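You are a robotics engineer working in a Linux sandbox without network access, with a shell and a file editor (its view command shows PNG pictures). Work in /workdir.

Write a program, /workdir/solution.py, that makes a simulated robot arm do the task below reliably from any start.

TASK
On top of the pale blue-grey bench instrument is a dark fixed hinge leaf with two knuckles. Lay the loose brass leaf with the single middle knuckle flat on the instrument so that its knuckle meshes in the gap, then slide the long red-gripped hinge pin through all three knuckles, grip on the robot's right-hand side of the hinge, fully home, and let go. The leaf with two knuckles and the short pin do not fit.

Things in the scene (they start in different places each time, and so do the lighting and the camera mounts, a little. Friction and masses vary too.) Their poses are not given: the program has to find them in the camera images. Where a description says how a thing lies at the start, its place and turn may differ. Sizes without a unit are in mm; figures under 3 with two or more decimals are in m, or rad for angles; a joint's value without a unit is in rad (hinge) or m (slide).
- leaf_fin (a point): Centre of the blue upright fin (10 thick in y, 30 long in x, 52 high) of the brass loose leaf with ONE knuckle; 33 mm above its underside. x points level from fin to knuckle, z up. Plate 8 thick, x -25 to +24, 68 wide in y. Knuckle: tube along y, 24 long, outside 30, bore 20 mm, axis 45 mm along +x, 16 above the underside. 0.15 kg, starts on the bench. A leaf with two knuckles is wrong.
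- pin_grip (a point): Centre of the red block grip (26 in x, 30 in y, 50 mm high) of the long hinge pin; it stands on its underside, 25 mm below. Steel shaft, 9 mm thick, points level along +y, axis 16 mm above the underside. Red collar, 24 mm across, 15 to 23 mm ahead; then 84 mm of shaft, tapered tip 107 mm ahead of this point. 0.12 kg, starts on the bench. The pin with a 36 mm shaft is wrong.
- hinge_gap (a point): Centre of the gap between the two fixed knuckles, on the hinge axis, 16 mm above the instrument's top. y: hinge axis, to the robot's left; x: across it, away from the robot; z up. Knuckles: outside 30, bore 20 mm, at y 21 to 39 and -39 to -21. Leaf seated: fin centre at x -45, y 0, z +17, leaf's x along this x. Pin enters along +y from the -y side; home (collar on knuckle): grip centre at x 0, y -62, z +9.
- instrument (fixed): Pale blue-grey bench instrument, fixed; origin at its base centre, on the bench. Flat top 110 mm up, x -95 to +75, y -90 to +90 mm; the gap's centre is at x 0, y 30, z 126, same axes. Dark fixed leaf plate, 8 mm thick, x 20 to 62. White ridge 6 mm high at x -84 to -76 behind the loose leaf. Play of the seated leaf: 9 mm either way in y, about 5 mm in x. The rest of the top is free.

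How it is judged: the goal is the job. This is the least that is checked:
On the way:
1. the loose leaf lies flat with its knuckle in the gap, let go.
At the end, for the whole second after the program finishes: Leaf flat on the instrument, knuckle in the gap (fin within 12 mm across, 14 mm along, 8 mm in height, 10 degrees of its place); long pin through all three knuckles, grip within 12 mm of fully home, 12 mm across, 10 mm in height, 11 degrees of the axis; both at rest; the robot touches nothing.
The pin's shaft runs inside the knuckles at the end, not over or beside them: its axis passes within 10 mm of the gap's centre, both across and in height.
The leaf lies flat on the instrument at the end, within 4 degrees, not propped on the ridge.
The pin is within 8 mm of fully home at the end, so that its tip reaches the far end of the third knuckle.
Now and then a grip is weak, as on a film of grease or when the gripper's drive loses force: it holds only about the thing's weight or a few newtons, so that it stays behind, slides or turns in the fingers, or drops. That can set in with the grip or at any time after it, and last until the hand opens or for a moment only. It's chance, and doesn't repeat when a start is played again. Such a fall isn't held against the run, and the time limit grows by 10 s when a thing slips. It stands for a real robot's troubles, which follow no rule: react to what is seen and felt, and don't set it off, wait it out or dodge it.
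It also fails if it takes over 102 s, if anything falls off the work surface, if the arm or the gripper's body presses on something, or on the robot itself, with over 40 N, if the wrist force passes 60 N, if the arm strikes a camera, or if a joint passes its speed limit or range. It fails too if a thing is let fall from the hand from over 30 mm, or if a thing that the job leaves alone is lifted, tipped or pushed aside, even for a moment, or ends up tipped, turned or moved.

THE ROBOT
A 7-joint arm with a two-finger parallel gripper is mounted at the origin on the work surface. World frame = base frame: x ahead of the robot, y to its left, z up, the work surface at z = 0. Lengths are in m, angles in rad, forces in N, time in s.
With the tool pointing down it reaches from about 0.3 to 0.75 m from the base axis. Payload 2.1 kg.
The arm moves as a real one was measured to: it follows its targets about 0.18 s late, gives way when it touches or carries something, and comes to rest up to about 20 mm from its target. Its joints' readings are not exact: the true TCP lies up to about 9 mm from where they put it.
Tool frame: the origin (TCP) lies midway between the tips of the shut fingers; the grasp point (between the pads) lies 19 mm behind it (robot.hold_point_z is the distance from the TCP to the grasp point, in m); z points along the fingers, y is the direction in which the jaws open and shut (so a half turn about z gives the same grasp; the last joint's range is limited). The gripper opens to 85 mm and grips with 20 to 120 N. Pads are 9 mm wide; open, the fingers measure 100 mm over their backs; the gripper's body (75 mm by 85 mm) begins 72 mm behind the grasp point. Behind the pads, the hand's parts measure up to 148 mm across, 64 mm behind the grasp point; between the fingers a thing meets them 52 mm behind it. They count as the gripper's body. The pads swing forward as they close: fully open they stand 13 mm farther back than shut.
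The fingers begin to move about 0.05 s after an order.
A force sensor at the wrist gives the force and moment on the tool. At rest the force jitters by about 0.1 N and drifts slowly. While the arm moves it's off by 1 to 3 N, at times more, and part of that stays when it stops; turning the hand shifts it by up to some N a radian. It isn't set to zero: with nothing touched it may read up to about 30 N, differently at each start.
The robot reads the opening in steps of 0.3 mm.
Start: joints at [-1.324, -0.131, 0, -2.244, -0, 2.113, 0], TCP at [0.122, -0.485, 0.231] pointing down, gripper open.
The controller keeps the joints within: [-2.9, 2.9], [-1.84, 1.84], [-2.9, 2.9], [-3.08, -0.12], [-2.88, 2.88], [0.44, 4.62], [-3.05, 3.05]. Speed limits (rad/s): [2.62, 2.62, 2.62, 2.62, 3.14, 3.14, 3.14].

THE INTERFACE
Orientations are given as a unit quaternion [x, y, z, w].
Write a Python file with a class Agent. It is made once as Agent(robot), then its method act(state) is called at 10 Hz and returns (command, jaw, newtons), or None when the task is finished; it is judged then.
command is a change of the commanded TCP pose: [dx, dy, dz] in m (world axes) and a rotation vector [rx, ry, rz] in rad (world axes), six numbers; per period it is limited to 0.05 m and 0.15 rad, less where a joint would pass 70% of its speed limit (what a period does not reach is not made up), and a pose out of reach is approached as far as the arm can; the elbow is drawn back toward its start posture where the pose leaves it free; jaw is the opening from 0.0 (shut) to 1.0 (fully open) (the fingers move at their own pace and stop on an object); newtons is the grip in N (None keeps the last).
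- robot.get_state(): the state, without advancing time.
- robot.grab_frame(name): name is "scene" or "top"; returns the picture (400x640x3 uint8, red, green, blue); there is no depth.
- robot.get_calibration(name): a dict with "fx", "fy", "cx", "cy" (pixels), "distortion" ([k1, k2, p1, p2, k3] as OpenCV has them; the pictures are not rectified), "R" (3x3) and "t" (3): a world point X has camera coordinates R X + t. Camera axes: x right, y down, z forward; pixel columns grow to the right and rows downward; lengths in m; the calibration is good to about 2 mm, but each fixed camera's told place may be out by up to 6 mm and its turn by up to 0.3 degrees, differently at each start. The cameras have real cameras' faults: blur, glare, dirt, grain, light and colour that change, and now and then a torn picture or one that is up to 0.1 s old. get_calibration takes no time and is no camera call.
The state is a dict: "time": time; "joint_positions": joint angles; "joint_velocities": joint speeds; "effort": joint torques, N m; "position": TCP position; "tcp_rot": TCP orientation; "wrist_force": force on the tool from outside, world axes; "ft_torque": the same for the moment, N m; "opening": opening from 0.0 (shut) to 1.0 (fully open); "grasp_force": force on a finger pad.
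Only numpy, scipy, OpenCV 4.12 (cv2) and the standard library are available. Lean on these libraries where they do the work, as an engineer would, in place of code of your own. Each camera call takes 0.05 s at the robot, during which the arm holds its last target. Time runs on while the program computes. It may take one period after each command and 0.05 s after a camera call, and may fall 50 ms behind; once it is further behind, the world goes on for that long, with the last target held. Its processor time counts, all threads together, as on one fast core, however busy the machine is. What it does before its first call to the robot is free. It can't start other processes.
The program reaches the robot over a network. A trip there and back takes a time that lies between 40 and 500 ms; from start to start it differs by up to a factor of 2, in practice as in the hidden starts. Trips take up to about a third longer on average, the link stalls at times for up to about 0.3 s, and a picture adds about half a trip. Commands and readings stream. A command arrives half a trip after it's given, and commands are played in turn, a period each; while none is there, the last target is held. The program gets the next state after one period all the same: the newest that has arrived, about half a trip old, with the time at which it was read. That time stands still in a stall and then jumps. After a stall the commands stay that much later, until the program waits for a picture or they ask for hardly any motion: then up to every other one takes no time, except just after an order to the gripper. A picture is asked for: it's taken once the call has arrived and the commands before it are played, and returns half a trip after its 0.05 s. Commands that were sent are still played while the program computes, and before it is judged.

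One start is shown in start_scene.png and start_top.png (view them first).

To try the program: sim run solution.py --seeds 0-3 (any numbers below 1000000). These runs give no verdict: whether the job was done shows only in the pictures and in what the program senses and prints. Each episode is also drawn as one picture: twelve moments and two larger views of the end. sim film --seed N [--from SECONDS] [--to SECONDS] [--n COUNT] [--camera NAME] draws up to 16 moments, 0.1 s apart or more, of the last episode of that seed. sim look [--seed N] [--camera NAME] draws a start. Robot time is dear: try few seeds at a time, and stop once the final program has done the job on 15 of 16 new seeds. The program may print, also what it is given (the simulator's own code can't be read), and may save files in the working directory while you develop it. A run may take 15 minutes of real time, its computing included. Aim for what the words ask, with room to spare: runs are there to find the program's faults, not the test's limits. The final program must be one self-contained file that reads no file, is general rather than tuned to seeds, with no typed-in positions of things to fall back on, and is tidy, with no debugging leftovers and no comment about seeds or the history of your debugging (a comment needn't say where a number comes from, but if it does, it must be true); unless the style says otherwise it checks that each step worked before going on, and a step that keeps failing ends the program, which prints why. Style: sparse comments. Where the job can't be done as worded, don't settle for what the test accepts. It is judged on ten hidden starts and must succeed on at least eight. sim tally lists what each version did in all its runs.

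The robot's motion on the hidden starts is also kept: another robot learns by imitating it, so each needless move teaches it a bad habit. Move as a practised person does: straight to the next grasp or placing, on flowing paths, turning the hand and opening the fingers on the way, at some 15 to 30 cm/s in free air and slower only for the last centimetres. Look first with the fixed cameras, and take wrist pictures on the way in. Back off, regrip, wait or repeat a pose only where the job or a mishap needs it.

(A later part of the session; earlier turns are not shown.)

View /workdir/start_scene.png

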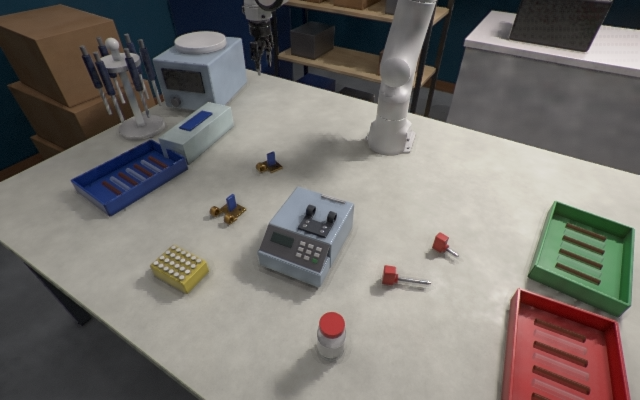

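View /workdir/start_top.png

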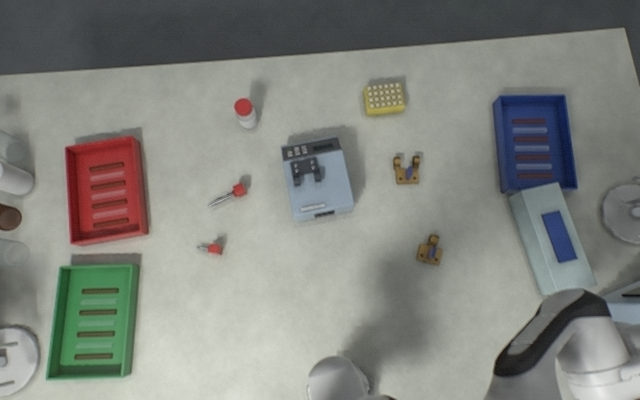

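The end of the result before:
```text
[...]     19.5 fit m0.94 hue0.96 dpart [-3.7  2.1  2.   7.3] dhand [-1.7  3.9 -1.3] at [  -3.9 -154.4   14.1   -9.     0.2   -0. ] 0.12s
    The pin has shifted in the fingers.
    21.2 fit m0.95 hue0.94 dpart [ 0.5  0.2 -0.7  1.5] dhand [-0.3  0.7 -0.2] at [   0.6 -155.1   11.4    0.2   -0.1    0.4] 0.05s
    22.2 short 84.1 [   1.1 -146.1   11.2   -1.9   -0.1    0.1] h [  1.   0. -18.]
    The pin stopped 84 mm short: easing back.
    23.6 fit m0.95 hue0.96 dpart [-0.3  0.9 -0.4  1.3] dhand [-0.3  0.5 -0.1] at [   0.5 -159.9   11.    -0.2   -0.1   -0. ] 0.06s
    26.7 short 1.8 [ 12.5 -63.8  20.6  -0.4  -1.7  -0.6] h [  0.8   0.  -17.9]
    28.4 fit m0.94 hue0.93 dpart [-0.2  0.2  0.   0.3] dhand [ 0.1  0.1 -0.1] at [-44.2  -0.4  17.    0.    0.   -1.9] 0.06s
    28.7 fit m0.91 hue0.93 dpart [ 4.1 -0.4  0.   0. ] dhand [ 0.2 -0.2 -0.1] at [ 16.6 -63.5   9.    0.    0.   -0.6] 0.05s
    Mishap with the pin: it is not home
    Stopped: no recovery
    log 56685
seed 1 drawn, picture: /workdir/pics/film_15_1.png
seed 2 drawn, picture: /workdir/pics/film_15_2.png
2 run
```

```bash
cd /workdir/dev; python3 show.py 56685
```

View /workdir/pics/r.png

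View /workdir/pics/r2.png

View /workdir/pics/film_15_2.png

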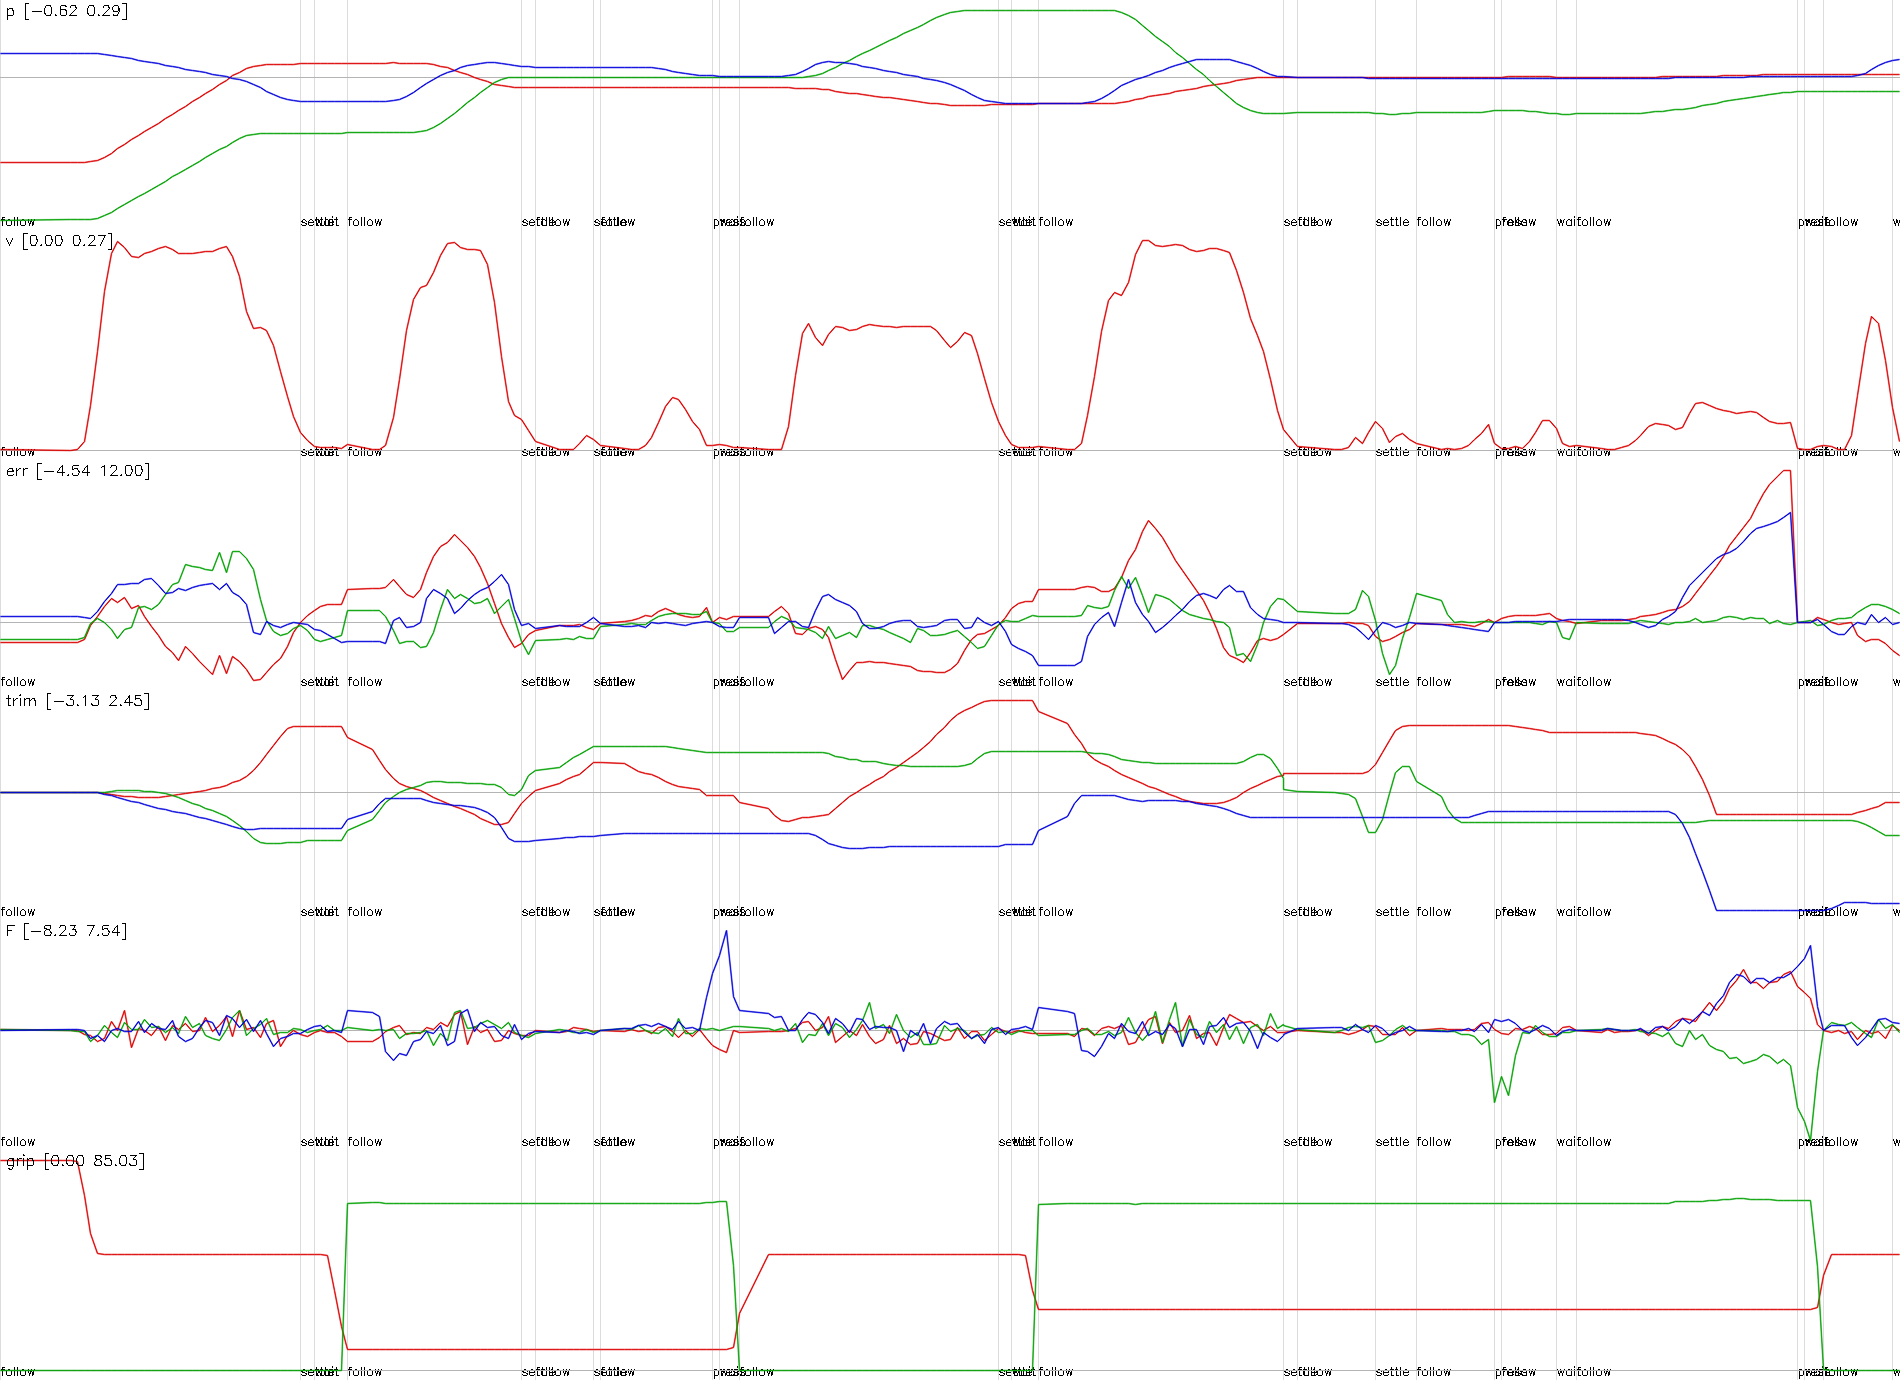

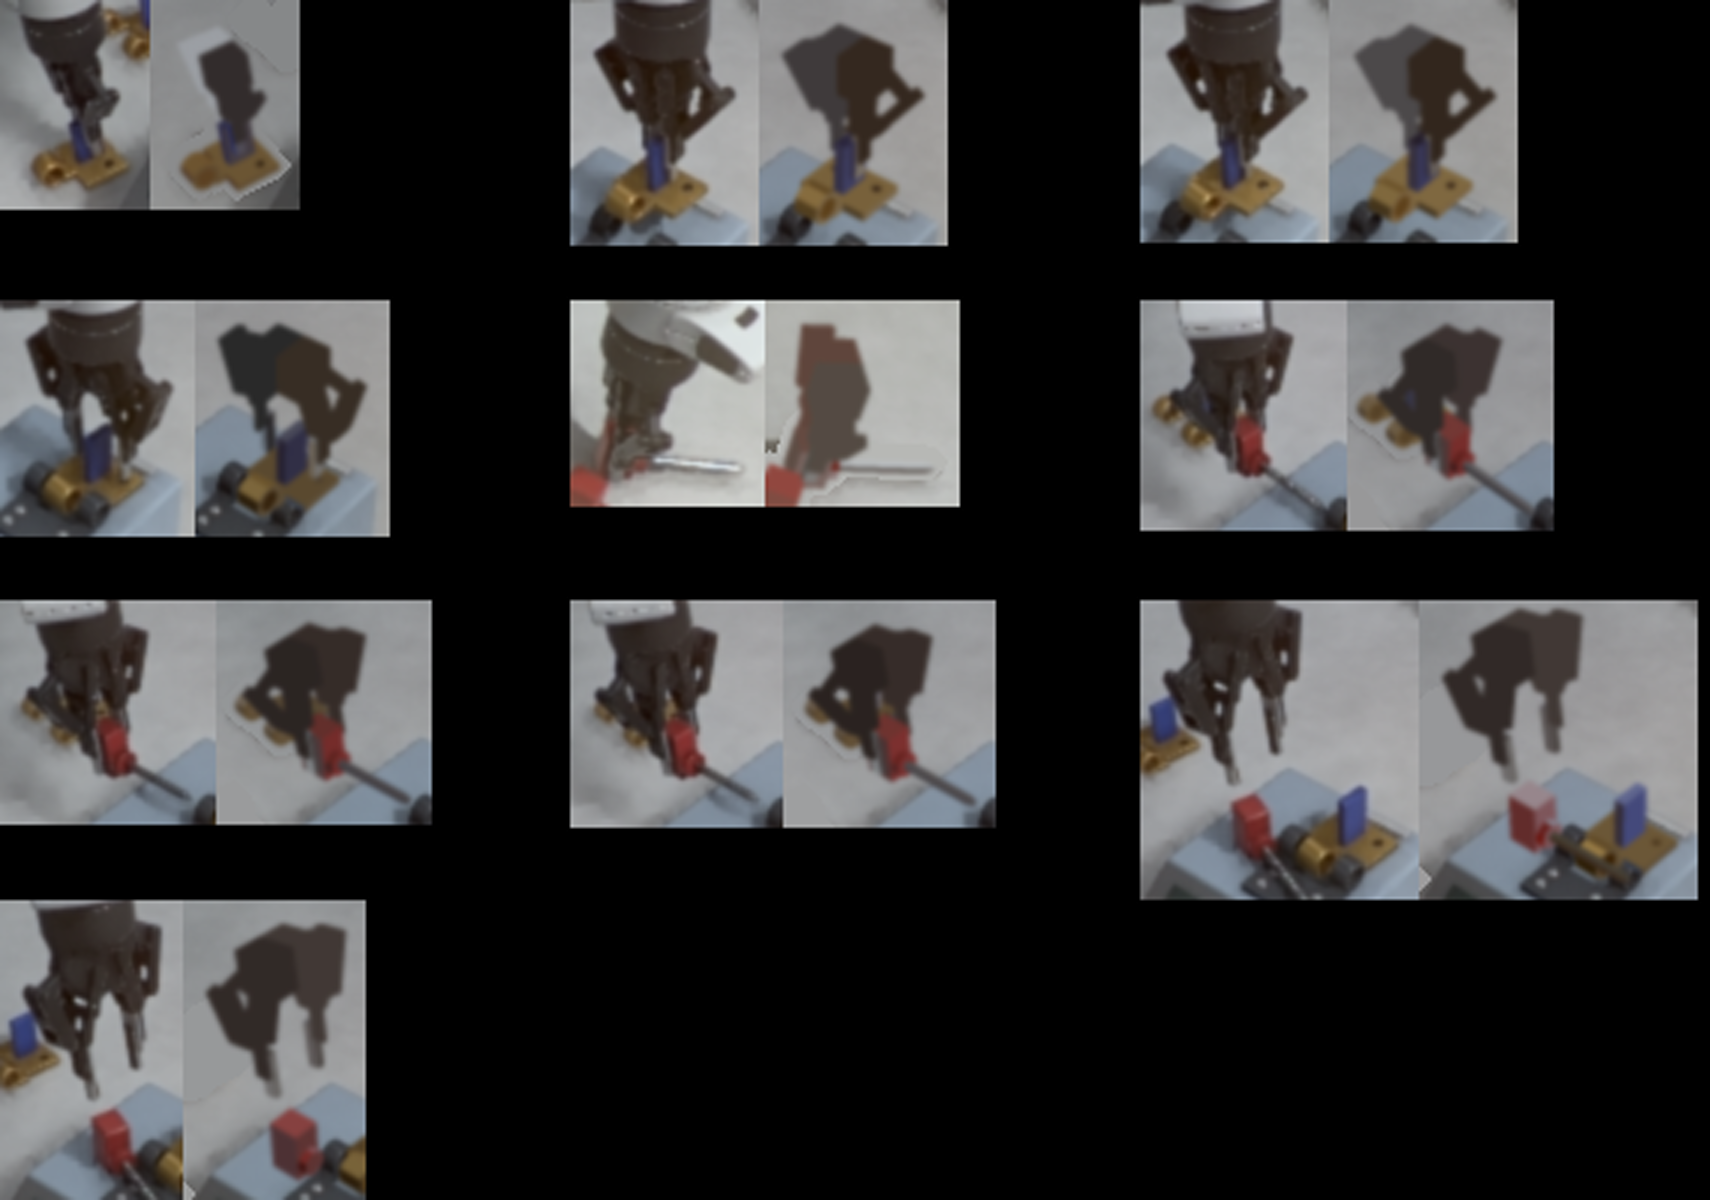

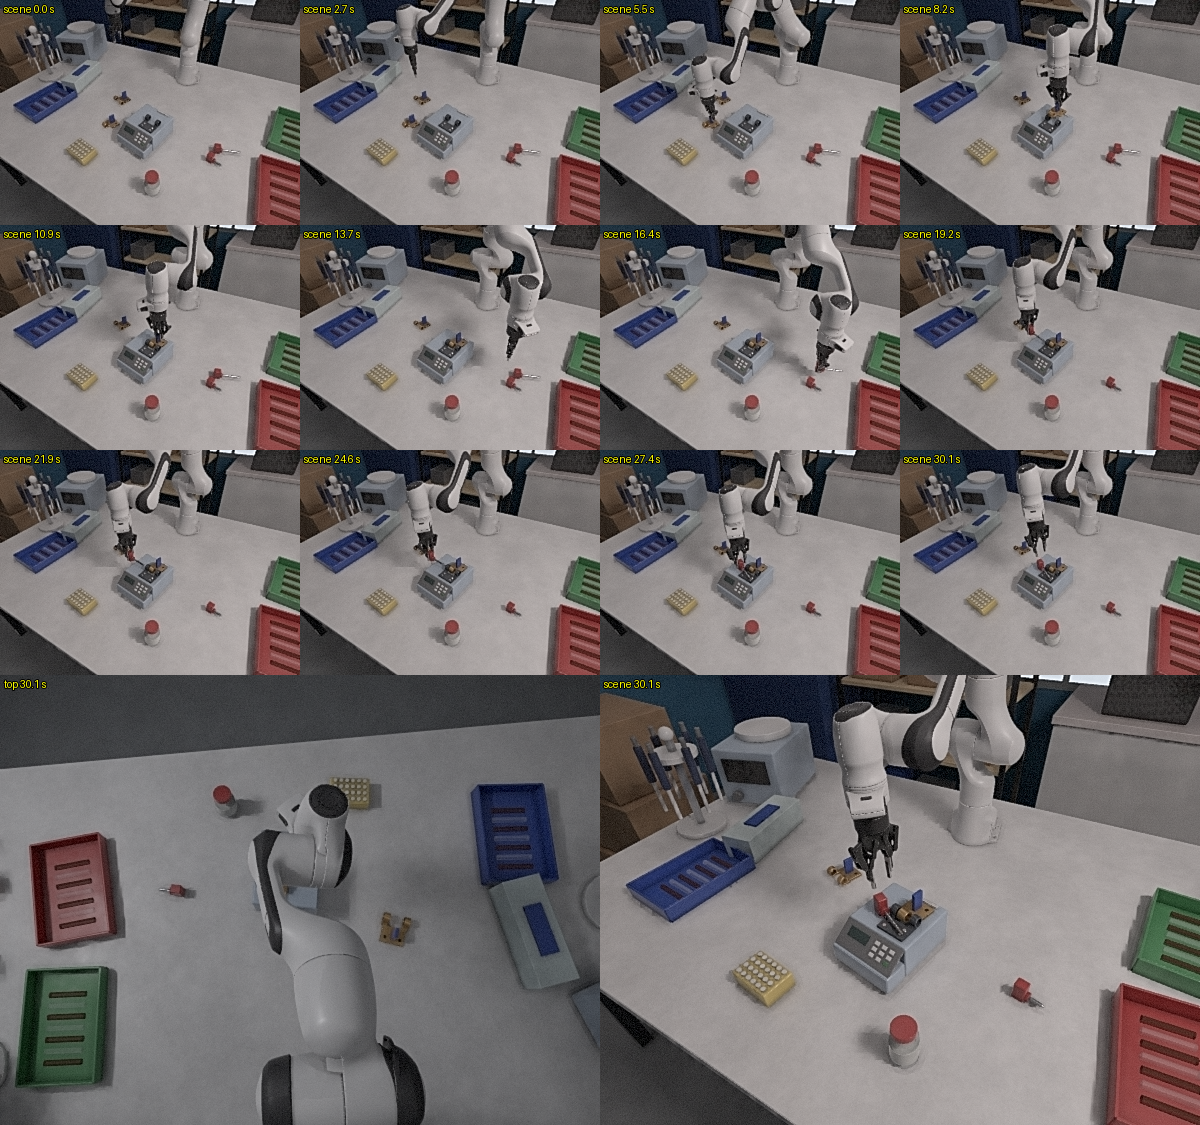

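```bash
cd /workdir; python3 - <<'E'
s=open('solution.py').read()
# shared shades for identical shapes
s=s.replace("""        queue, first_shade = [], 1
""","""        queue, first_shade = [], shade_numbers(items)
""").replace("""[(uv[shape.faces[f][0]], first_shade + shape.faces[f][1])
                                                           for f in faces if facing[f]]))
            first_shade += len(shape.colours)
""","""[
                    (uv[shape.faces[f][0]], first_shade[shape] + shape.faces[f][1]) for f in faces if facing[f]]))
""")
s=s.replace("""class Camera:
""","""def shade_numbers(items):
    \"\"\"The number of each shape's first shade; 0 is the background.\"\"\"
    shapes = list(dict.fromkeys(shape for shape, _ in items))
    return dict(zip(shapes, np.cumsum([1] + [len(shape.colours) for shape in shapes]).tolist()))


class Camera:
""")
s=s.replace("[shape.colours for shape, _ in items + self.scenery])","[shape.colours for shape in shade_numbers(items + self.scenery)])")
old=s[s.index("    def match(self, item=0):"):s.index("    def hue(self)")]
s=s.replace(old,'''    def match(self):
        """How well the first item explains the picture around it: 1 at best."""
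        cover = self.share[:, 1:1 + len(self.shapes[0].colours)].sum(1).reshape(self.image.shape[:2])
        near = np.minimum(soften(cover, 2.0) * 12, 1).ravel() * self.seen
        return 1 - near @ self.misfit / (near @ self.contrast + 1e-6)

''')
old=s[s.index("@lru_cache"):s.index("LEAF, WRONG_LEAF =")]
s=s.replace(old,'''HP = dict(pw=5.4,pt=6.3,pl=42.8,fy=3,fl=36.3,fw=12.8,ft=3.8,iw=24.3,it=10.6,kw=15.7,kt=9.5,cw=25.3,ct=9.2,dw=10,dt=9,rz=-116.2,ez=-120.8,hy=18,hz=-5.5,px=18,py=27,pz=-93,r=38,bz=-138,r2=30,bz2=-120,sw=58,cl=31.7)
def finger_shape(opening):
    """One finger with its linkage and half of the palm, in the tool frame."""
    g=type('g',(),HP)
    out = opening / 2 - 5.7
    ahead = np.sqrt(57.5 ** 2 - out ** 2)
    swing = g.sw/100 - np.arctan2(out, ahead)
    root, drive = np.array([13.2, g.rz]), np.array([30.6, g.ez])
    joint = root + [out, ahead]
    heel, crank = joint + [g.hy, g.hz], drive + g.cl * np.array([np.cos(swing), np.sin(swing)])
    pad = box('steel', (-g.pw, g.pw), (opening / 2, opening / 2 + g.pt), (ahead - 57.2-g.pl, ahead - 57.2))
    body = rod('dark', 0, (-175, g.bz), 0, g.r,n=16) + rod('dark', 0, (g.bz, g.bz2), 0, g.r, tip=g.r2,n=16)
    body = [(c[:, [2,0,1]],('dark',0)) for c,_ in body]
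    return Shape([[(corners, ('black', 0)) for corners, _ in box('black', (-g.px, g.px), (0, g.py), (-130, g.pz))],
                  link(drive, crank, g.dw, g.dt), link(root, joint, g.iw, g.it)],
                 [pad], [link(joint + [g.fy, 0], joint + [g.fy, g.fl], g.fw, g.ft), link(joint, heel, g.kw, g.kt),
                         link(crank, heel, g.cw, g.ct),body])


''')
s=s.replace("(-40, 40), (-44, 44), (-220, -112)), box('black', (0, 105), (-55, 55), (-200, -135))","(-42, 42), (-42, 42), (-240, -175)), box('black', (30, 105), (-50, 50), (-210, -150))")
open('solution.py','w').write(s)
E
cat > dev/replay.py <<'E'
import sys,pickle,glob;sys.path.insert(0,'/workdir')
import solution
from solution import *
np.set_printoptions(suppress=True,precision=1,linewidth=200)
class R:
    def __init__(s,d):s.d=d;s.i=0
    def get_calibration(s,n):return s.d['cal'][n]
    def grab_frame(s,n):s.cur=s.d['pics'][s.i];s.i+=1;assert s.cur[0]==n;return s.cur[1]
    def get_state(s):return s.cur[2]
def start(k):
    d=pickle.load(open('/workdir/log/r%s.pkl'%k,'rb'));a=Agent(R(d));a.survey();return d,a
def unopp(im): return np.clip(cv2.transform(im.astype(np.float32),inv(OPPONENT))*170,0,255).astype(np.uint8)[...,::-1]
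def sheet(P,path='/workdir/pics/r2.png',n=3):
    T=[]
    for p in P:
        x=np.hstack([unopp(p.image),unopp(p.image-p.error.reshape(p.image.shape))//(2-p.seen.reshape(p.image.shape[:2]+(1,)).astype(np.uint8))]);c=np.zeros((100,190,3),np.uint8);x=x[-100:,:190];c[:len(x),:x.shape[1]]=x;T.append(c)
    while len(T)%n:T.append(0*T[0])
    cv2.imwrite(path,cv2.resize(np.vstack([np.hstack(T[i:i+n]) for i in range(0,len(T),n)]),None,fx=3.3,fy=3.3,interpolation=cv2.INTER_CUBIC))
E
cat > dev/h2.py <<'E'
from replay import *
S=[]
for k,plan in ((38205,'LLlPPP-p'),(56685,'LLLlPPPP-p')):
    d,a=start(k)
    for c in plan:
        i=a.robot.i;part=a.leaf if c in'Ll' else a.pin;v=a.look('scene',part)
        if c=='-':continue
        hand=a.hand();T=hand@inv(part.grasp)
        if c=='l':T=a.hinge@pose(SEAT);a.leaf.pose=T
        if c=='p':T=a.hinge@pose(HOME+(k==56685)*mm(15,0,0))
        fr=shifts(v.camera.across(T[:3,3]))+spins([Z])
        sh=PIN_GRIP if c=='p' else part.shape
        m,U,h=a.fit_with_hand(v,sh,T,fr);S.append([a.patch,[U,h,h@HALF_TURN],a.opening()/MM,fr+shifts(v.camera.across(h[:3,3]),items=(1,2)),hand,T,c])
HP=solution.HP
for it in range(14):
    keys=list(HP);H=np.eye(len(keys))*60.;g=np.zeros(len(keys))
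    for s in S:
        p=s[0];p.shapes[1:]=[finger_shape(s[2])]*2;s[1]=refine([p],s[1],s[3]);p.compare(s[1]);J=[]
        class Q: pass
        paint=p.paint
        for k in keys:
            cs=[]
            for sg in(-1,1):
                HP[k]+=1.5*sg;p.shapes[1:]=[finger_shape(s[2])]*2;cs.append(paint(s[1]));HP[k]-=1.5*sg
            p.paint=lambda c:c;J.append(p.slope(*cs)/3);p.paint=paint
        J=np.array(J);W=J*np.repeat(p.trust,3)/p.noise;H+=W@J.T;g+=W@p.error.ravel()
    for k,v in zip(keys,np.linalg.solve(H,g)*1.5):HP[k]+=v
print({k:round(float(v),1) for k,v in HP.items()})
for p,(U,h,_),w,_,h0,T,c in S: print(c,p.camera.R[:2]@(h-h0)[:3,3]*1e3,p.camera.R[:2]@((U-T)-(h-h0))[:3,3]*1e3,np.degrees(between(T,U)[3:]),round(p.noise*1e3,2))
sheet([s[0] for s in S])
E
cd dev; OMP_NUM_THREADS=1 python3 h2.py
```

View /workdir/pics/r2.png

```text
{'pw': 5.3, 'pt': 9.0, 'pl': 43.8, 'fy': 1.5, 'fl': 34.7, 'fw': 12.4, 'ft': 4.4, 'iw': 24.6, 'it': 10.2, 'kw': 15.0, 'kt': 9.7, 'cw': 25.3, 'ct': 10.5, 'dw': 9.8, 'dt': 9.4, 'rz': -115.6, 'ez': -117.5, 'hy': 17.0, 'hz': -6.7, 'px': 13.2, 'py': 31.0, 'pz': -93.6, 'r': 35.2, 'bz': -139.5, 'r2': 25.8, 'bz2': -122.0, 'sw': 60.3, 'cl': 28.8}
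L [9.3 0.3] [-1.3  1.7] [-0.   0.  -3.1] 0.81
L [ 5.9 -0.5] [0.1 1.5] [ 0.   0.  -2.9] 1.56
l [ 6.1 -1. ] [-6.6  3. ] [ 0.   0.  -4.2] 1.44
P [ 3.5 -2.9] [-0.4  2.4] [-0.  -0.   3.8] 2.05
P [ 7.  -0.2] [ 0.8 -4.1] [-0.  -0.   1.7] 1.05
P [ 6.7 -0.6] [ 1.3 -3.6] [-0.  -0.   2.2] 1.06
p [6.5 0.1] [-7.4  1.5] [ 0.   0.  12.1] 1.47
L [ 6.5 -0.6] [-2.5  1.8] [-0.  -0.  -2.3] 1.58
L [ 3.4 -1. ] [-3.   1.5] [ 0.   0.  -0.7] 1.59
L [ 4.3 -1.6] [-2.5  1.3] [-0.  -0.  -2.4] 1.49
l [ 3.1 -1.5] [-4.2  2. ] [ 0.   0.  -1.8] 1.38
P [ 0.5 -3.1] [ 0.1 -1.4] [-0.  -0.  -4.5] 1.53
P [4.4 0.2] [ 1.9 -4. ] [ 0.  -0.  -5.9] 1.22
P [4.  0.1] [ 1.4 -4.1] [ 0.   0.  -5.3] 0.95
P [3.8 0.1] [ 1.9 -4.3] [-0.   0.  -5.6] 1.01
p [3.1 0.6] [-5.8 -0.4] [  0.    0.  -22.7] 1.98
```

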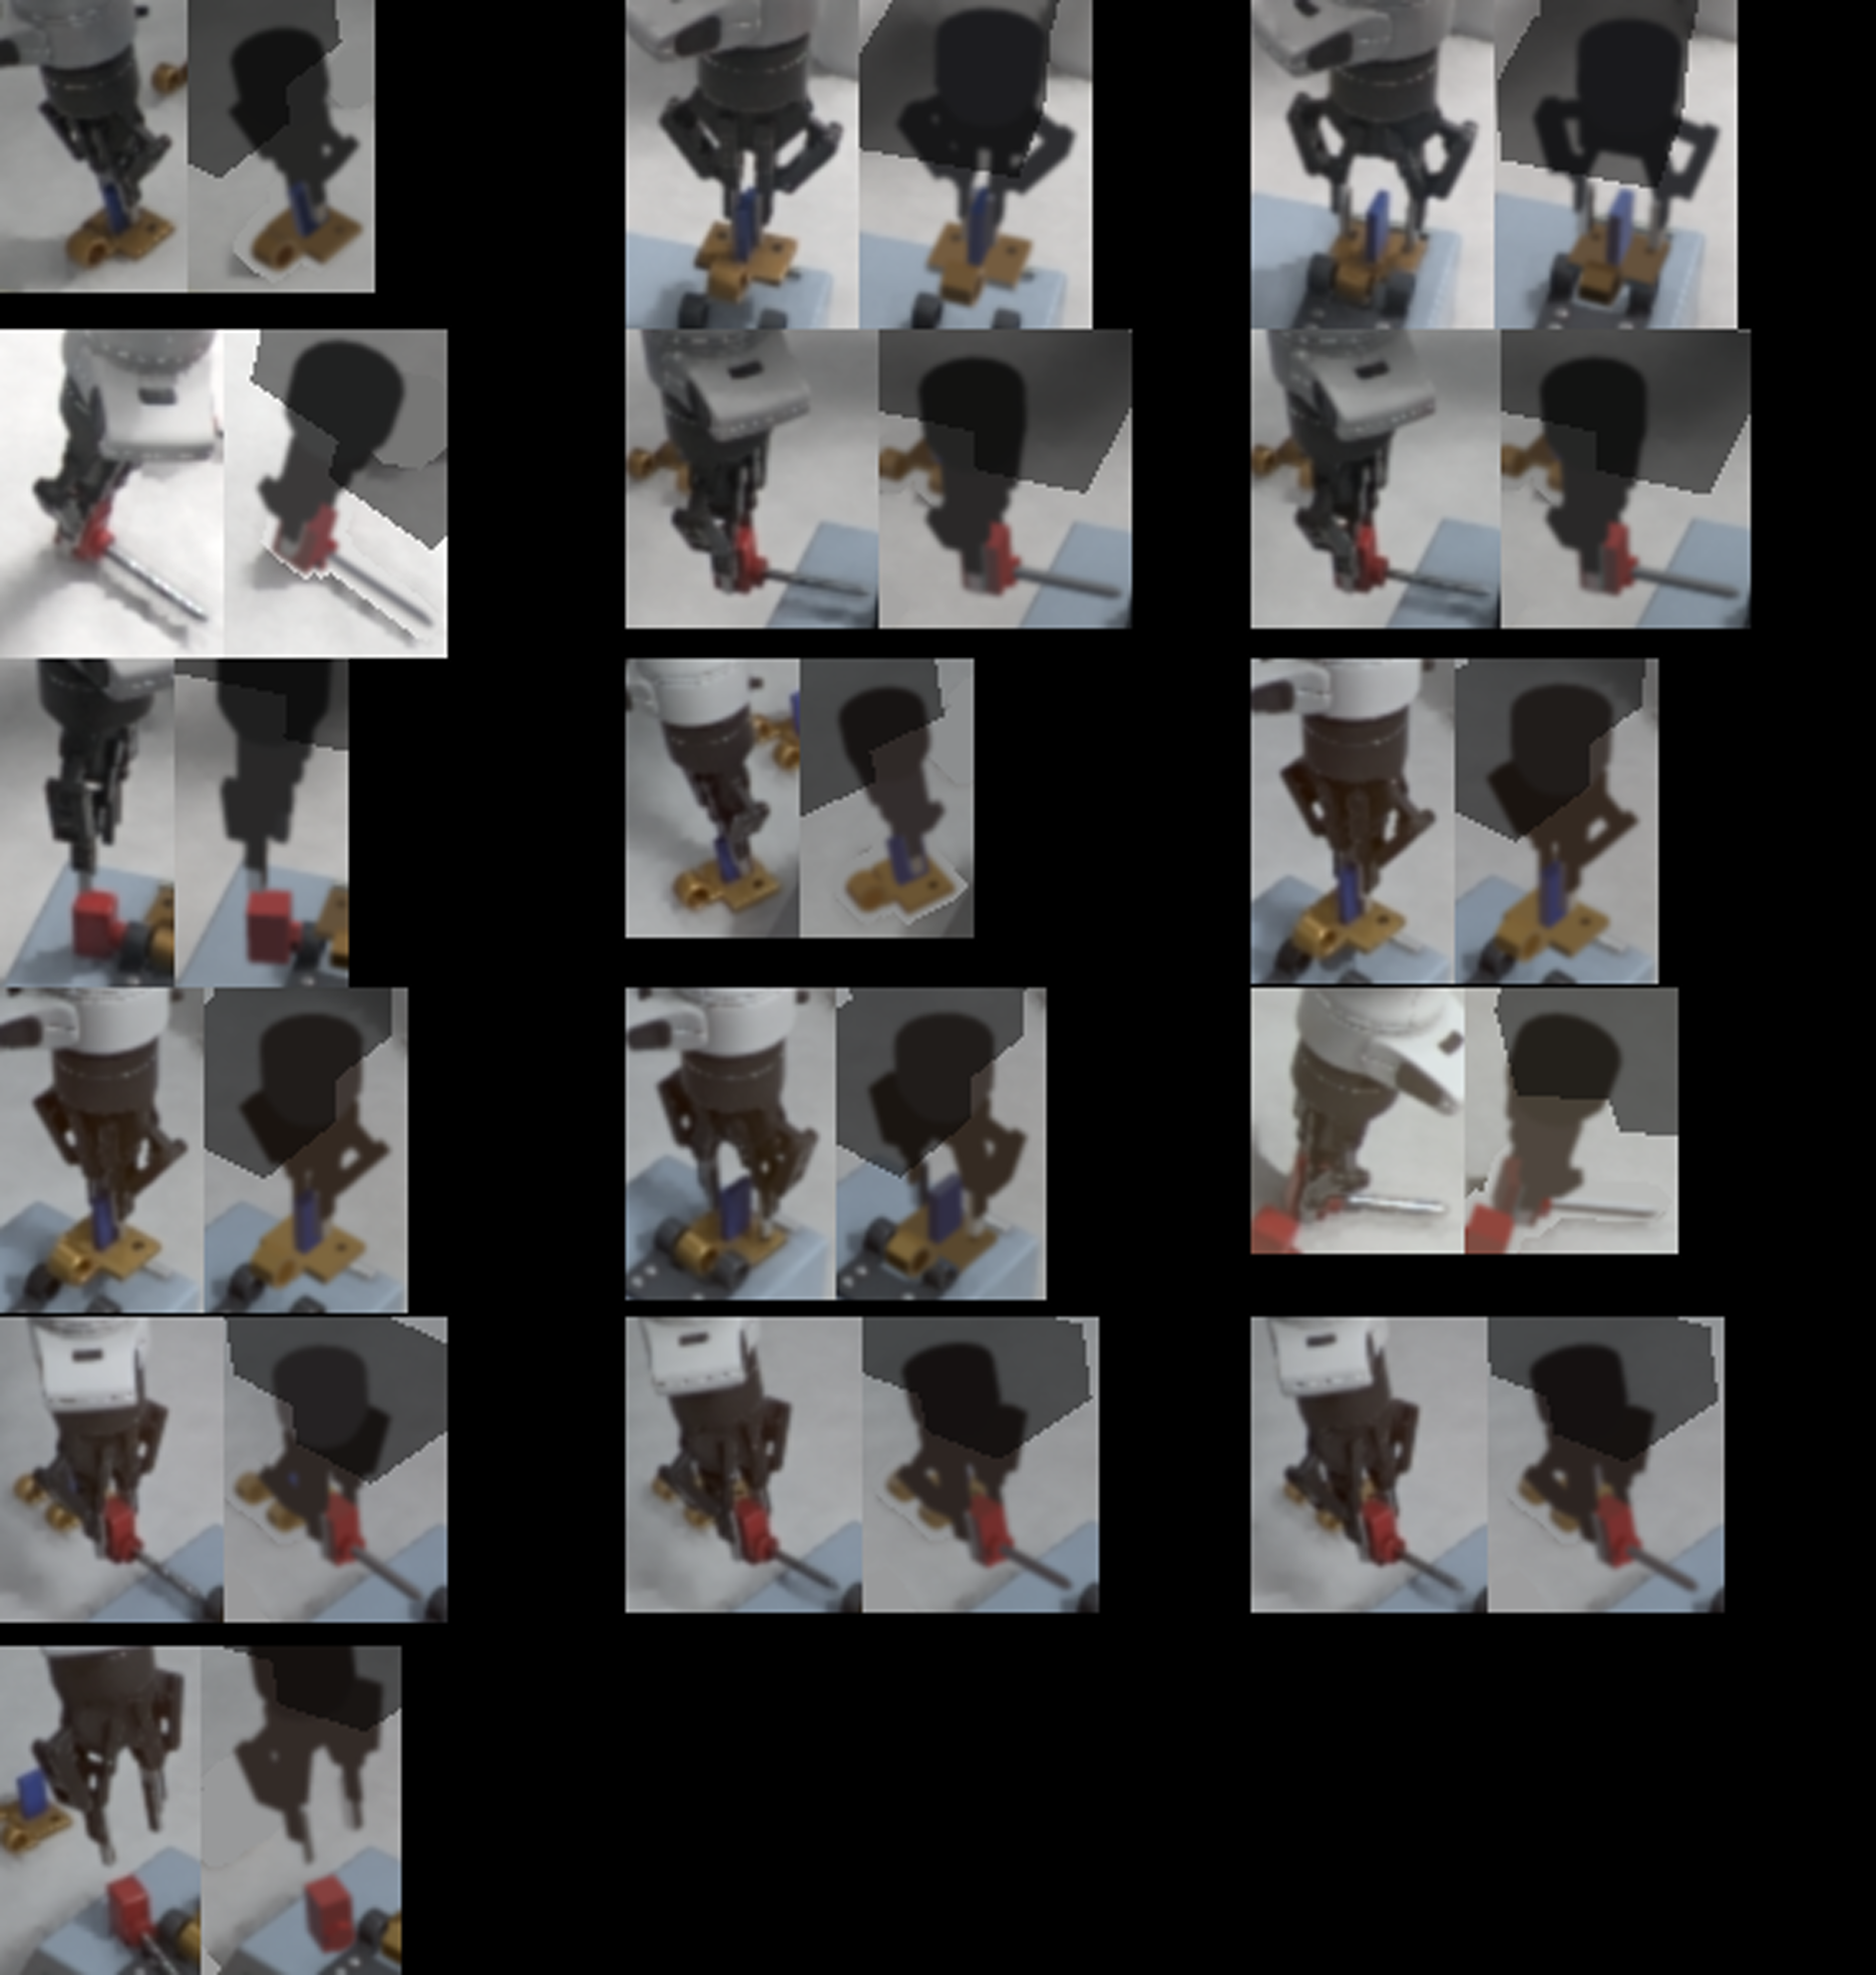

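```bash
cd /workdir; python3 - <<'E'
s=open('solution.py').read()
def sub(a,b,new):
    global s
    i=s.index(a);j=s.index(b,i);s=s[:i]+new+s[j:]
def rep(a,b):
    global s
    assert a in s,a
    s=s.replace(a,b)
sub("HP = dict","LEAF, WRONG_LEAF =",'''@lru_cache
def finger_shape(opening):
    """One finger with its linkage and the gripper's body, in the tool frame."""
    out = opening / 2 - 5.7
    ahead = np.sqrt(57.5 ** 2 - out ** 2)
    swing = 0.6 - np.arctan2(out, ahead)
    root, drive = np.array([13.2, -115.8]), np.array([30.6, -118])
    joint = root + [out, ahead]
    heel, crank = joint + [17.3, -6.3], drive + 29.3 * np.array([np.cos(swing), np.sin(swing)])
    pad = box('steel', (-5.3, 5.3), (opening / 2, opening / 2 + 7.5), (ahead - 101, ahead - 57.2))
    palm = [(corners, ('black', 0)) for corners, _ in box('black', (-15, 15), (0, 30), (-130, -93.5))]
    body = rod('dark', 0, (-175, -139.5), 0, 35.5, n=16) + rod('dark', 0, (-139.5, -122), 0, 35.5, tip=26, n=16)
    body = [(corners[:, [2, 0, 1]], ('dark', 0)) for corners, _ in body]
    return Shape([palm, link(drive, crank, 10, 9.4), link(root, joint, 24.5, 10.3), pad, body, link(crank, heel, 25.3, 10),
                  link(joint + [2.2, 0], joint + [2.2, 35], 12.5, 4.2), link(joint, heel, 15, 9.7)])


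''')
rep("box('black', (30, 105), (-50, 50), (-210, -150))","box('black', (30, 98), (-40, 40), (-215, -162))")
rep("""        self.colours = nominal(colour for colour, _ in shades)
""","""        self.colours = nominal(colour for colour, _ in shades)
        self.faint = np.flatnonzero([colour == 'steel' for colour, _ in shades])
""")
rep("""        self.trust = near = near.ravel() * self.seen
""","""        shaft = np.minimum(soften(share[..., 1 + self.shapes[0].faint].sum(2), 1.0) * 4, 1)
        self.trust = near = near.ravel() * self.seen * (1 + 5 * shaft.ravel())
""")
rep('''"""Gauss-Newton on the poses. A freedom is: the items it moves, its twist, its spread, a small step."""''','''"""Gauss-Newton; the poses and the freedoms' covariance.

    A freedom is: the items it moves, its twist, its expected spread and a small step along it.
    """''')
rep("    return stepped(total)\n","    return stepped(total), inv(H)\n")
rep("refine([patch], [T], freedoms)[0] for","refine([patch], [T], freedoms)[0][0] for")
sub("class Belief:","# ---------------------------------------------------------------- the job",'''class Belief:
    """Kalman filter on the joints' zero errors, the cameras' offset and a part's pose in the hand."""
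    JOINTS, OFFSET, PLACE, TURN = np.s_[:7], np.s_[7:10], np.s_[10:13], np.s_[13:]

    def __init__(self):
        self.x = np.zeros(16)
        self.P = np.diag([0.004] * 7 + [3.5 * MM] * 3 + [1] * 6) ** 2
        self.base_turn = np.eye(3)

    def error(self, J):
        return J[:3] @ self.x[self.JOINTS] + self.x[self.OFFSET]

    def in_hand(self):
        return pose(self.x[self.PLACE], turn(self.x[self.TURN]) @ self.base_turn)

    def wander(self):
        self.P += np.diag([0] * 7 + [0.6 * MM] * 3 + [0.3 * MM, 0, 0.3 * MM, 0, 0.003, 0.003]) ** 2

    def take(self, T, tilt_spread, yaw_spread):
        """Start afresh on a part that lies at about T in the tool frame, midway between the pads."""
        self.x[self.PLACE], self.x[self.TURN], self.base_turn = T[:3, 3] * [1, 0, 1], 0, T[:3, :3]
        self.P[10:], self.P[:, 10:] = 0, 0
        self.P[10:, 10:] = np.diag([*mm(10, 0.6, 10), 1e-4, tilt_spread, yaw_spread]) ** 2

    @staticmethod
    def effects(q):
        """How the state bears on the hand's position, the part's position and the part's turn."""
        T, J, _ = kinematics(q)
        R, none = T[:3, :3], np.zeros((3, 3))
        return np.c_[J[:3], np.eye(3), none, none], np.c_[J[:3], np.eye(3), R, none], np.c_[np.zeros((3, 13)), R]

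    def surprise(self, H, residual, noise):
        return np.sqrt(residual @ np.linalg.solve(H @ self.P @ H.T + noise, residual))

    def update(self, H, residual, noise):
        gain = self.P @ H.T @ inv(H @ self.P @ H.T + noise)
        self.x += gain @ residual
        self.P -= gain @ H @ self.P


''')
rep("self.jaw, self.held, self.held_turn, self.loaded = STROKE, None, None, False","self.jaw, self.held, self.loaded = STROKE, None, False")
sub("    def in_hand(self):\n        return pose(self.belief.x[10:]","    def carried","")
s=s.replace("self.in_hand()","self.belief.in_hand()")
sub("    def observe(self, point","    # ---- looking",'''    def learn(self, H, residual, noise):
        before = self.belief.error(self.servo.J)
        self.belief.update(H, residual, noise)
        self.aim = moved(self.aim, self.belief.error(self.servo.J) - before)

    def learn_level(self, level):
        """The part in the hand rests on a surface at this level."""
        H = self.belief.effects(self.state['joint_positions'])[1][2:]
        self.learn(H, np.array([level + self.held.height - self.carried()[2, 3]]), np.diag([0.6 * MM]) ** 2)

''')
rep("""            backdrop[window][covered] = np.median(backdrop[window][~covered], axis=0)
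""","""            around = np.float32(~covered)[..., None]
            fill = soften(backdrop[window] * around, 6) / (soften(around, 6) + 1e-6)
            backdrop[window][covered] = fill[covered]
""")
rep("""        T, hand, _ = refine([patch], [T for _, T in items], freedoms)
        self.patch = patch
        return min(patch.match(), patch.hue()), T, hand
""","""        (T, hand, _), covariance = refine([patch], [T for _, T in items], freedoms)
        self.patch = patch
        return min(patch.match(), patch.hue()), T, hand, covariance
""")
rep("the match, the part's pose and the hand's.","the match, their poses and the covariance.")
rep("match, T, _ = self.fit_with_hand","match, T, _, _ = self.fit_with_hand")
sub("    def look_in_hand","    def best_slip",'''    def look_in_hand(self, resting=False):
        """Measure where the hand and its load are; True if the load has shifted in the fingers."""
        for attempt in range(3):
            view = self.look('scene', self.held)
            hand, guess = self.hand(), self.best_slip(view) if attempt else self.carried()
            across, hand_across = view.camera.across(guess[:3, 3]), view.camera.across(hand[:3, 3])
            axes = hand[:3, 2:].T if resting else hand[:3, 1:3].T
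            match, T, seen_hand, covariance = self.fit_with_hand(view, self.held.shape, guess, shifts(across) + spins(axes, 0.15))
            if match > GOOD_MATCH:
                break
        else:
            raise Mishap('it is not to be seen between the fingers')
        of_hand, of_part, of_turn = self.belief.effects(self.state['joint_positions'])
        H = np.vstack([across @ of_part, axes @ of_turn, hand_across @ of_hand])
        noise = 4 * covariance + np.diag([0.5 * MM] * 2 + [0.007] * len(axes) + [1 * MM] * 2) ** 2

        def residual():
            off = between(self.carried(), T)
            return np.r_[across @ off[:3], axes @ off[3:], hand_across @ between(hand, seen_hand)[:3]]
        self.belief.wander()
        self.dbg = (residual(), noise, self.belief.surprise(H, residual(), noise))
        shifted = not resting and self.belief.surprise(H, residual(), noise) > 5
        if shifted:
            before = self.belief.in_hand()
            tilt = between(before, inv(hand) @ T)[4]
            self.belief.take(nudge(before, np.r_[0, 0, 0, tilt * Y]), 0.3, 0.03)
        self.learn(H, residual(), noise)
        return shifted

''')
sub("            hand = self.hand()\n            self.held, self.held_turn","            if self.firm():",'''            self.held, T = part, inv(self.hand()) @ part.pose
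            roll = between(inv(grasp), T)[3]
            self.belief.take(nudge(T, np.r_[0, 0, 0, -roll * X]), 0.008, 0.1)
            self.look_in_hand(resting=True)
            self.learn_level(part.pose[2, 3] - part.height)
''')
sub("    @staticmethod\n    def level_in_hand","    def release","")
rep("self.observe((TOP + self.leaf.height) * Z, Z[None], 0.7 * MM, True)","self.learn_level(TOP)")
open('solution.py','w').write(s)
w=open('dev/wrap.py').read()
w=w.replace("m,U,h2=super()","m,U,h2,C=super()").replace("return m,U,h2","return m,U,h2,C").replace("s.belief.x[10:]*1e3","s.belief.x[10:13]*1e3,np.degrees(s.belief.x[13:]),'e',s.belief.error(s.servo.J)*1e3")
w+='''    def look_in_hand(s,resting=False):
        r=super().look_in_hand(resting);res,N,su=s.dbg;k=np.array([1e3]*2+[57.3]*(len(res)-4)+[1e3]*2)
        print('    res',res*k,'sd',np.sqrt(np.diag(N))*k,'surprise %.1f'%su,'->',_fmt(s.at_hinge(s.carried())),'h',s.belief.x[10:13]*1e3,np.degrees(s.belief.x[13:]))
        return r
'''
open('dev/wrap.py','w').write(w)
E
cat > dev/rp.py <<'E'
import sys,pickle
src=open('/workdir/solution.py').read()+open('/workdir/dev/wrap.py').read()
exec(src)
class R:
    def __init__(s,d):s.d=d;s.i=0
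    def get_calibration(s,n):return s.d['cal'][n]
    def grab_frame(s,n):s.cur=s.d['pics'][s.i];s.i+=1;return s.cur[1]
    def get_state(s):return s.cur[2]
P=[]
for k in sys.argv[1:]:
    d=pickle.load(open('/workdir/log/r%s.pkl'%k,'rb'));r=R(d);a=Agent(r);a.survey();L=d['log'];print('==',k)
    while r.i<len(d['pics']):
        n,f,st,i=d['pics'][r.i];w=L[i-1]['w'];part=a.leaf if 'lay_leaf' in w else a.pin;a.state=st;a.servo=Servo(st['joint_positions']);a.aim=np.eye(4)
        if n!='scene' or 'recover' in w: break
        if 'pick' in w:
            g=a.choose_grasp(part);a.held,T=part,inv(a.hand())@part.pose;a.belief.take(nudge(T,np.r_[0,0,0,-between(inv(g),T)[3]*X]),.008,.1);a.look_in_hand(True);a.learn_level(part.pose[2,3]-part.height)
        elif st['grasp_force']>3: a.look_in_hand()
        else:
            if a.held:
                a.state=[l['st'] for l in L[:i] if l['st']['grasp_force']>30][-1]
                if part is a.leaf: print('touch',_fmt(a.at_hinge(a.carried())));a.learn_level(TOP)
                part.pose=a.carried();a.held=None
            a.look_at_rest(part,a.look('scene',part))
        P.append(a.patch)
from replay import sheet
sheet(P[-15:])
E
cd dev;OMP_NUM_THREADS=1 python3 rp.py 38205 56685
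```

```text
== 38205
5.2 fit m0.96 hue0.96 dpart [-1.5  5.9 -3.6  4. ] dhand [-5.9  7.4 -1.6] at [ -34.7 -308.3  -96.6    2.7   -1.2  -17.5] 0.12s
    res [ 6.4 -3.   2.5  2.   9.5  1.1] sd [0.9 0.8 1.5 2.5 1.1 1.2] surprise 2.2 -> [ -34.6 -307.9  -96.5   -0.1    0.   -17.3] h [  1.    0.  -11.7] [0.  0.  2.2]
8.3 fit m0.95 hue0.92 dpart [ 1.4 -1.9 -0.5  0.5] dhand [ 1.6 -2.9 -0.4] at [-46.5  -2.4  53.3  -0.1  -0.1  -2.4] 0.07s
    res [-2.2 -1.1  0.2  0.5 -3.2 -1. ] sd [0.8 0.9 1.5 1.2 1.  1.1] surprise 2.0 -> [-46.7  -2.4  53.5  -0.1  -0.   -2.1] h [  1.8  -0.3 -13.1] [0.  0.1 2.3]
touch [-43.6   0.9  15.9  -0.   -0.4  -2.2]
10.5 fit m0.94 hue0.89 dpart [ 0.8 -0.4  0.   1.6] dhand [ 0.3 -0.7 -0. ] at [-42.2   0.5  17.    0.    0.   -3.8] 0.07s
13.9 fit m0.92 hue0.94 dpart [ 1.9 -0.9 -1.4  1.6] dhand [-0.3 -2.4  0.4] at [  40.4  210.  -102.4    1.3    0.8  -29.7] 0.07s
    res [-1.  -2.3 -0.4  1.1 -2.4  0.5] sd [0.7 0.8 1.3 2.9 1.1 1.1] surprise 1.5 -> [  37.8  210.3 -105.6    0.    -0.   -29.3] h [ -1.    0.  -11.1] [ 0.   0.  -0.8]
17.1 fit m0.93 hue0.90 dpart [-2.4  1.6  1.   0.5] dhand [-0.   0.6 -0.4] at [  -0.6 -155.3   11.7   -1.4    0.3    1.6] 0.20s
    res [ 2.3  2.   0.2 -0.5  0.6 -0.3] sd [0.7 0.7 1.7 1.6 1.1 1.2] surprise 2.4 -> [  -0.5 -155.8   11.1   -1.4    0.3    1.3] h [  0.7   0.3 -15.4] [-0.   0.2 -0.7]
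17.9 fit m0.92 hue0.90 dpart [-1.1  0.4  0.7  1.4] dhand [ 0.5 -0.4 -0.2] at [  -0.8 -155.9    9.    -3.4   -0.     2.7] 0.15s
    res [ 0.7  1.1 -1.  -1.1 -0.6 -0.4] sd [0.7 0.8 2.  2.  1.1 1.2] surprise 1.6 -> [  -0.3 -156.2    8.7   -2.4   -0.     1.7] h [  1.2   0.3 -15.9] [-0.   0.2 -0.8]
22.5 fit m0.95 hue0.87 dpart [1.5 0.7 0.  0. ] dhand [ 0.2  0.5 -0.5] at [  2.  -61.6   9.    0.    0.    1.1] 0.06s
22.7 fit m0.95 hue0.87 dpart [0.2 0.1 0.  0. ] dhand [ 0.2  0.4 -0.5] at [  2.2 -61.5   9.    0.    0.    1.1] 0.04s
== 56685
5.4 fit m0.96 hue0.96 dpart [ 0.6  2.2 -2.2  1.6] dhand [-4.5  5.1 -0.5] at [  57.1 -242.1  -95.2   -1.4    0.1  -12.4] 0.18s
    res [ 1.9 -2.5  0.9 -0.8  6.6  1.5] sd [1.  0.9 2.  3.3 1.3 1.5] surprise 1.6 -> [  57.3 -241.9  -94.9   -0.2    0.   -12.5] h [  2.3   0.  -12.8] [-0.  0.  1.]
8.2 fit m0.94 hue0.96 dpart [ 1.4 -2.4 -0.2  2.1] dhand [ 1.1 -2.3  0.1] at [-43.4  -4.3  54.3  -0.1  -1.8   0.5] 0.06s
    res [-2.7 -0.7  1.8 -1.  -2.5 -0.3] sd [0.8 0.8 1.6 1.7 1.1 1.2] surprise 2.1 -> [-43.7  -4.   54.2  -0.1  -0.2  -0.4] h [  2.9  -0.1 -13.6] [0.  0.2 0.8]
9.1 fit m0.95 hue0.93 dpart [-0.2 -0.3  0.4  1.2] dhand [-0.6 -0.1  0.7] at [-46.2  -1.8  52.8  -0.2   1.   -0.7] 0.07s
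    res [-0.2  0.5  1.2 -0.3  0.1  0.9] sd [0.9 0.8 1.6 1.7 1.1 1.2] surprise 1.0 -> [-46.1  -1.7  52.6  -0.2   2.1  -1. ] h [  3.1  -0.1 -13.5] [0.  0.3 0.9]
touch [-43.4  -0.1  17.1  -0.1   1.7  -0.8]
11.2 fit m0.95 hue0.89 dpart [ 0.1 -0.   0.   0.4] dhand [ 0.1 -0.8  0.2] at [-43.4  -0.1  17.    0.    0.   -1.2] 0.03s
15.6 fit m0.88 hue0.94 dpart [-2.4  1.8  2.   5.4] dhand [ 0.1 -2.  -0. ] at [-121.8  292.6  -99.    -4.9   -2.2   40.5] 0.11s
    res [ 1.8  3.1 -1.2 -3.3 -2.  -0.1] sd [1.1 1.8 4.2 6.  1.1 1.2] surprise 1.3 -> [-121.2  292.6  -98.3   -0.     0.1   39. ] h [  3.8  -0.  -19.3] [-0.  -0.   0.3]
19.5 fit m0.95 hue0.96 dpart [ 0.5 -0.6 -0.1  7.5] dhand [ 0.5  0.  -0.5] at [  -5.1 -153.1   12.6   -6.8    0.2   -2.1] 0.16s
    res [-0.7 -0.3 -5.4  5.3 -0.1 -0.7] sd [0.9 0.8 2.1 1.7 1.1 1.3] surprise 4.4 -> [  -5.  -152.9   12.4   -2.     0.    -4.4] h [  4.   -0.1 -17.5] [ 0.  -0.5  7.1]
21.2 fit m0.96 hue0.95 dpart [ 0.   0.  -0.   0.5] dhand [ 0.4 -0.5 -0. ] at [  -2.9 -155.2    7.9    5.6    0.1   -4.4] 0.04s
    res [-0.  -0.1 -0.1  0.5 -0.6 -0.2] sd [0.8 0.8 1.1 1.1 1.1 1.3] surprise 0.7 -> [  -2.8 -155.2    7.9    5.7    0.1   -4.2] h [  4.1  -0.1 -17.5] [ 0.  -0.5  7.3]
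23.6 fit m0.96 hue0.95 dpart [ 0.1 -0.  -0.1  0.2] dhand [ 0.1 -0.4  0.2] at [  -1.9 -159.8    8.1    5.4    0.1   -4.8] 0.05s
    res [-0.1 -0.1 -0.1  0.2 -0.4  0.2] sd [0.9 0.8 1.2 1.  1.1 1.3] surprise 0.4 -> [  -1.9 -159.8    8.2    5.5    0.1   -4.6] h [  4.2  -0.1 -17.4] [ 0.  -0.5  7.4]
28.4 fit m0.92 hue0.92 dpart [ 6.6 -0.7  0.   0. ] dhand [ 0.5 -0.2 -0.3] at [ 16.5 -63.6   9.    0.    0.   -5.3] 0.09s
28.7 fit m0.93 hue0.91 dpart [ 0.7 -0.6  0.   0. ] dhand [ 0.5 -0.3 -0.3] at [ 17.3 -64.1   9.    0.    0.   -5.3] 0.04s
```

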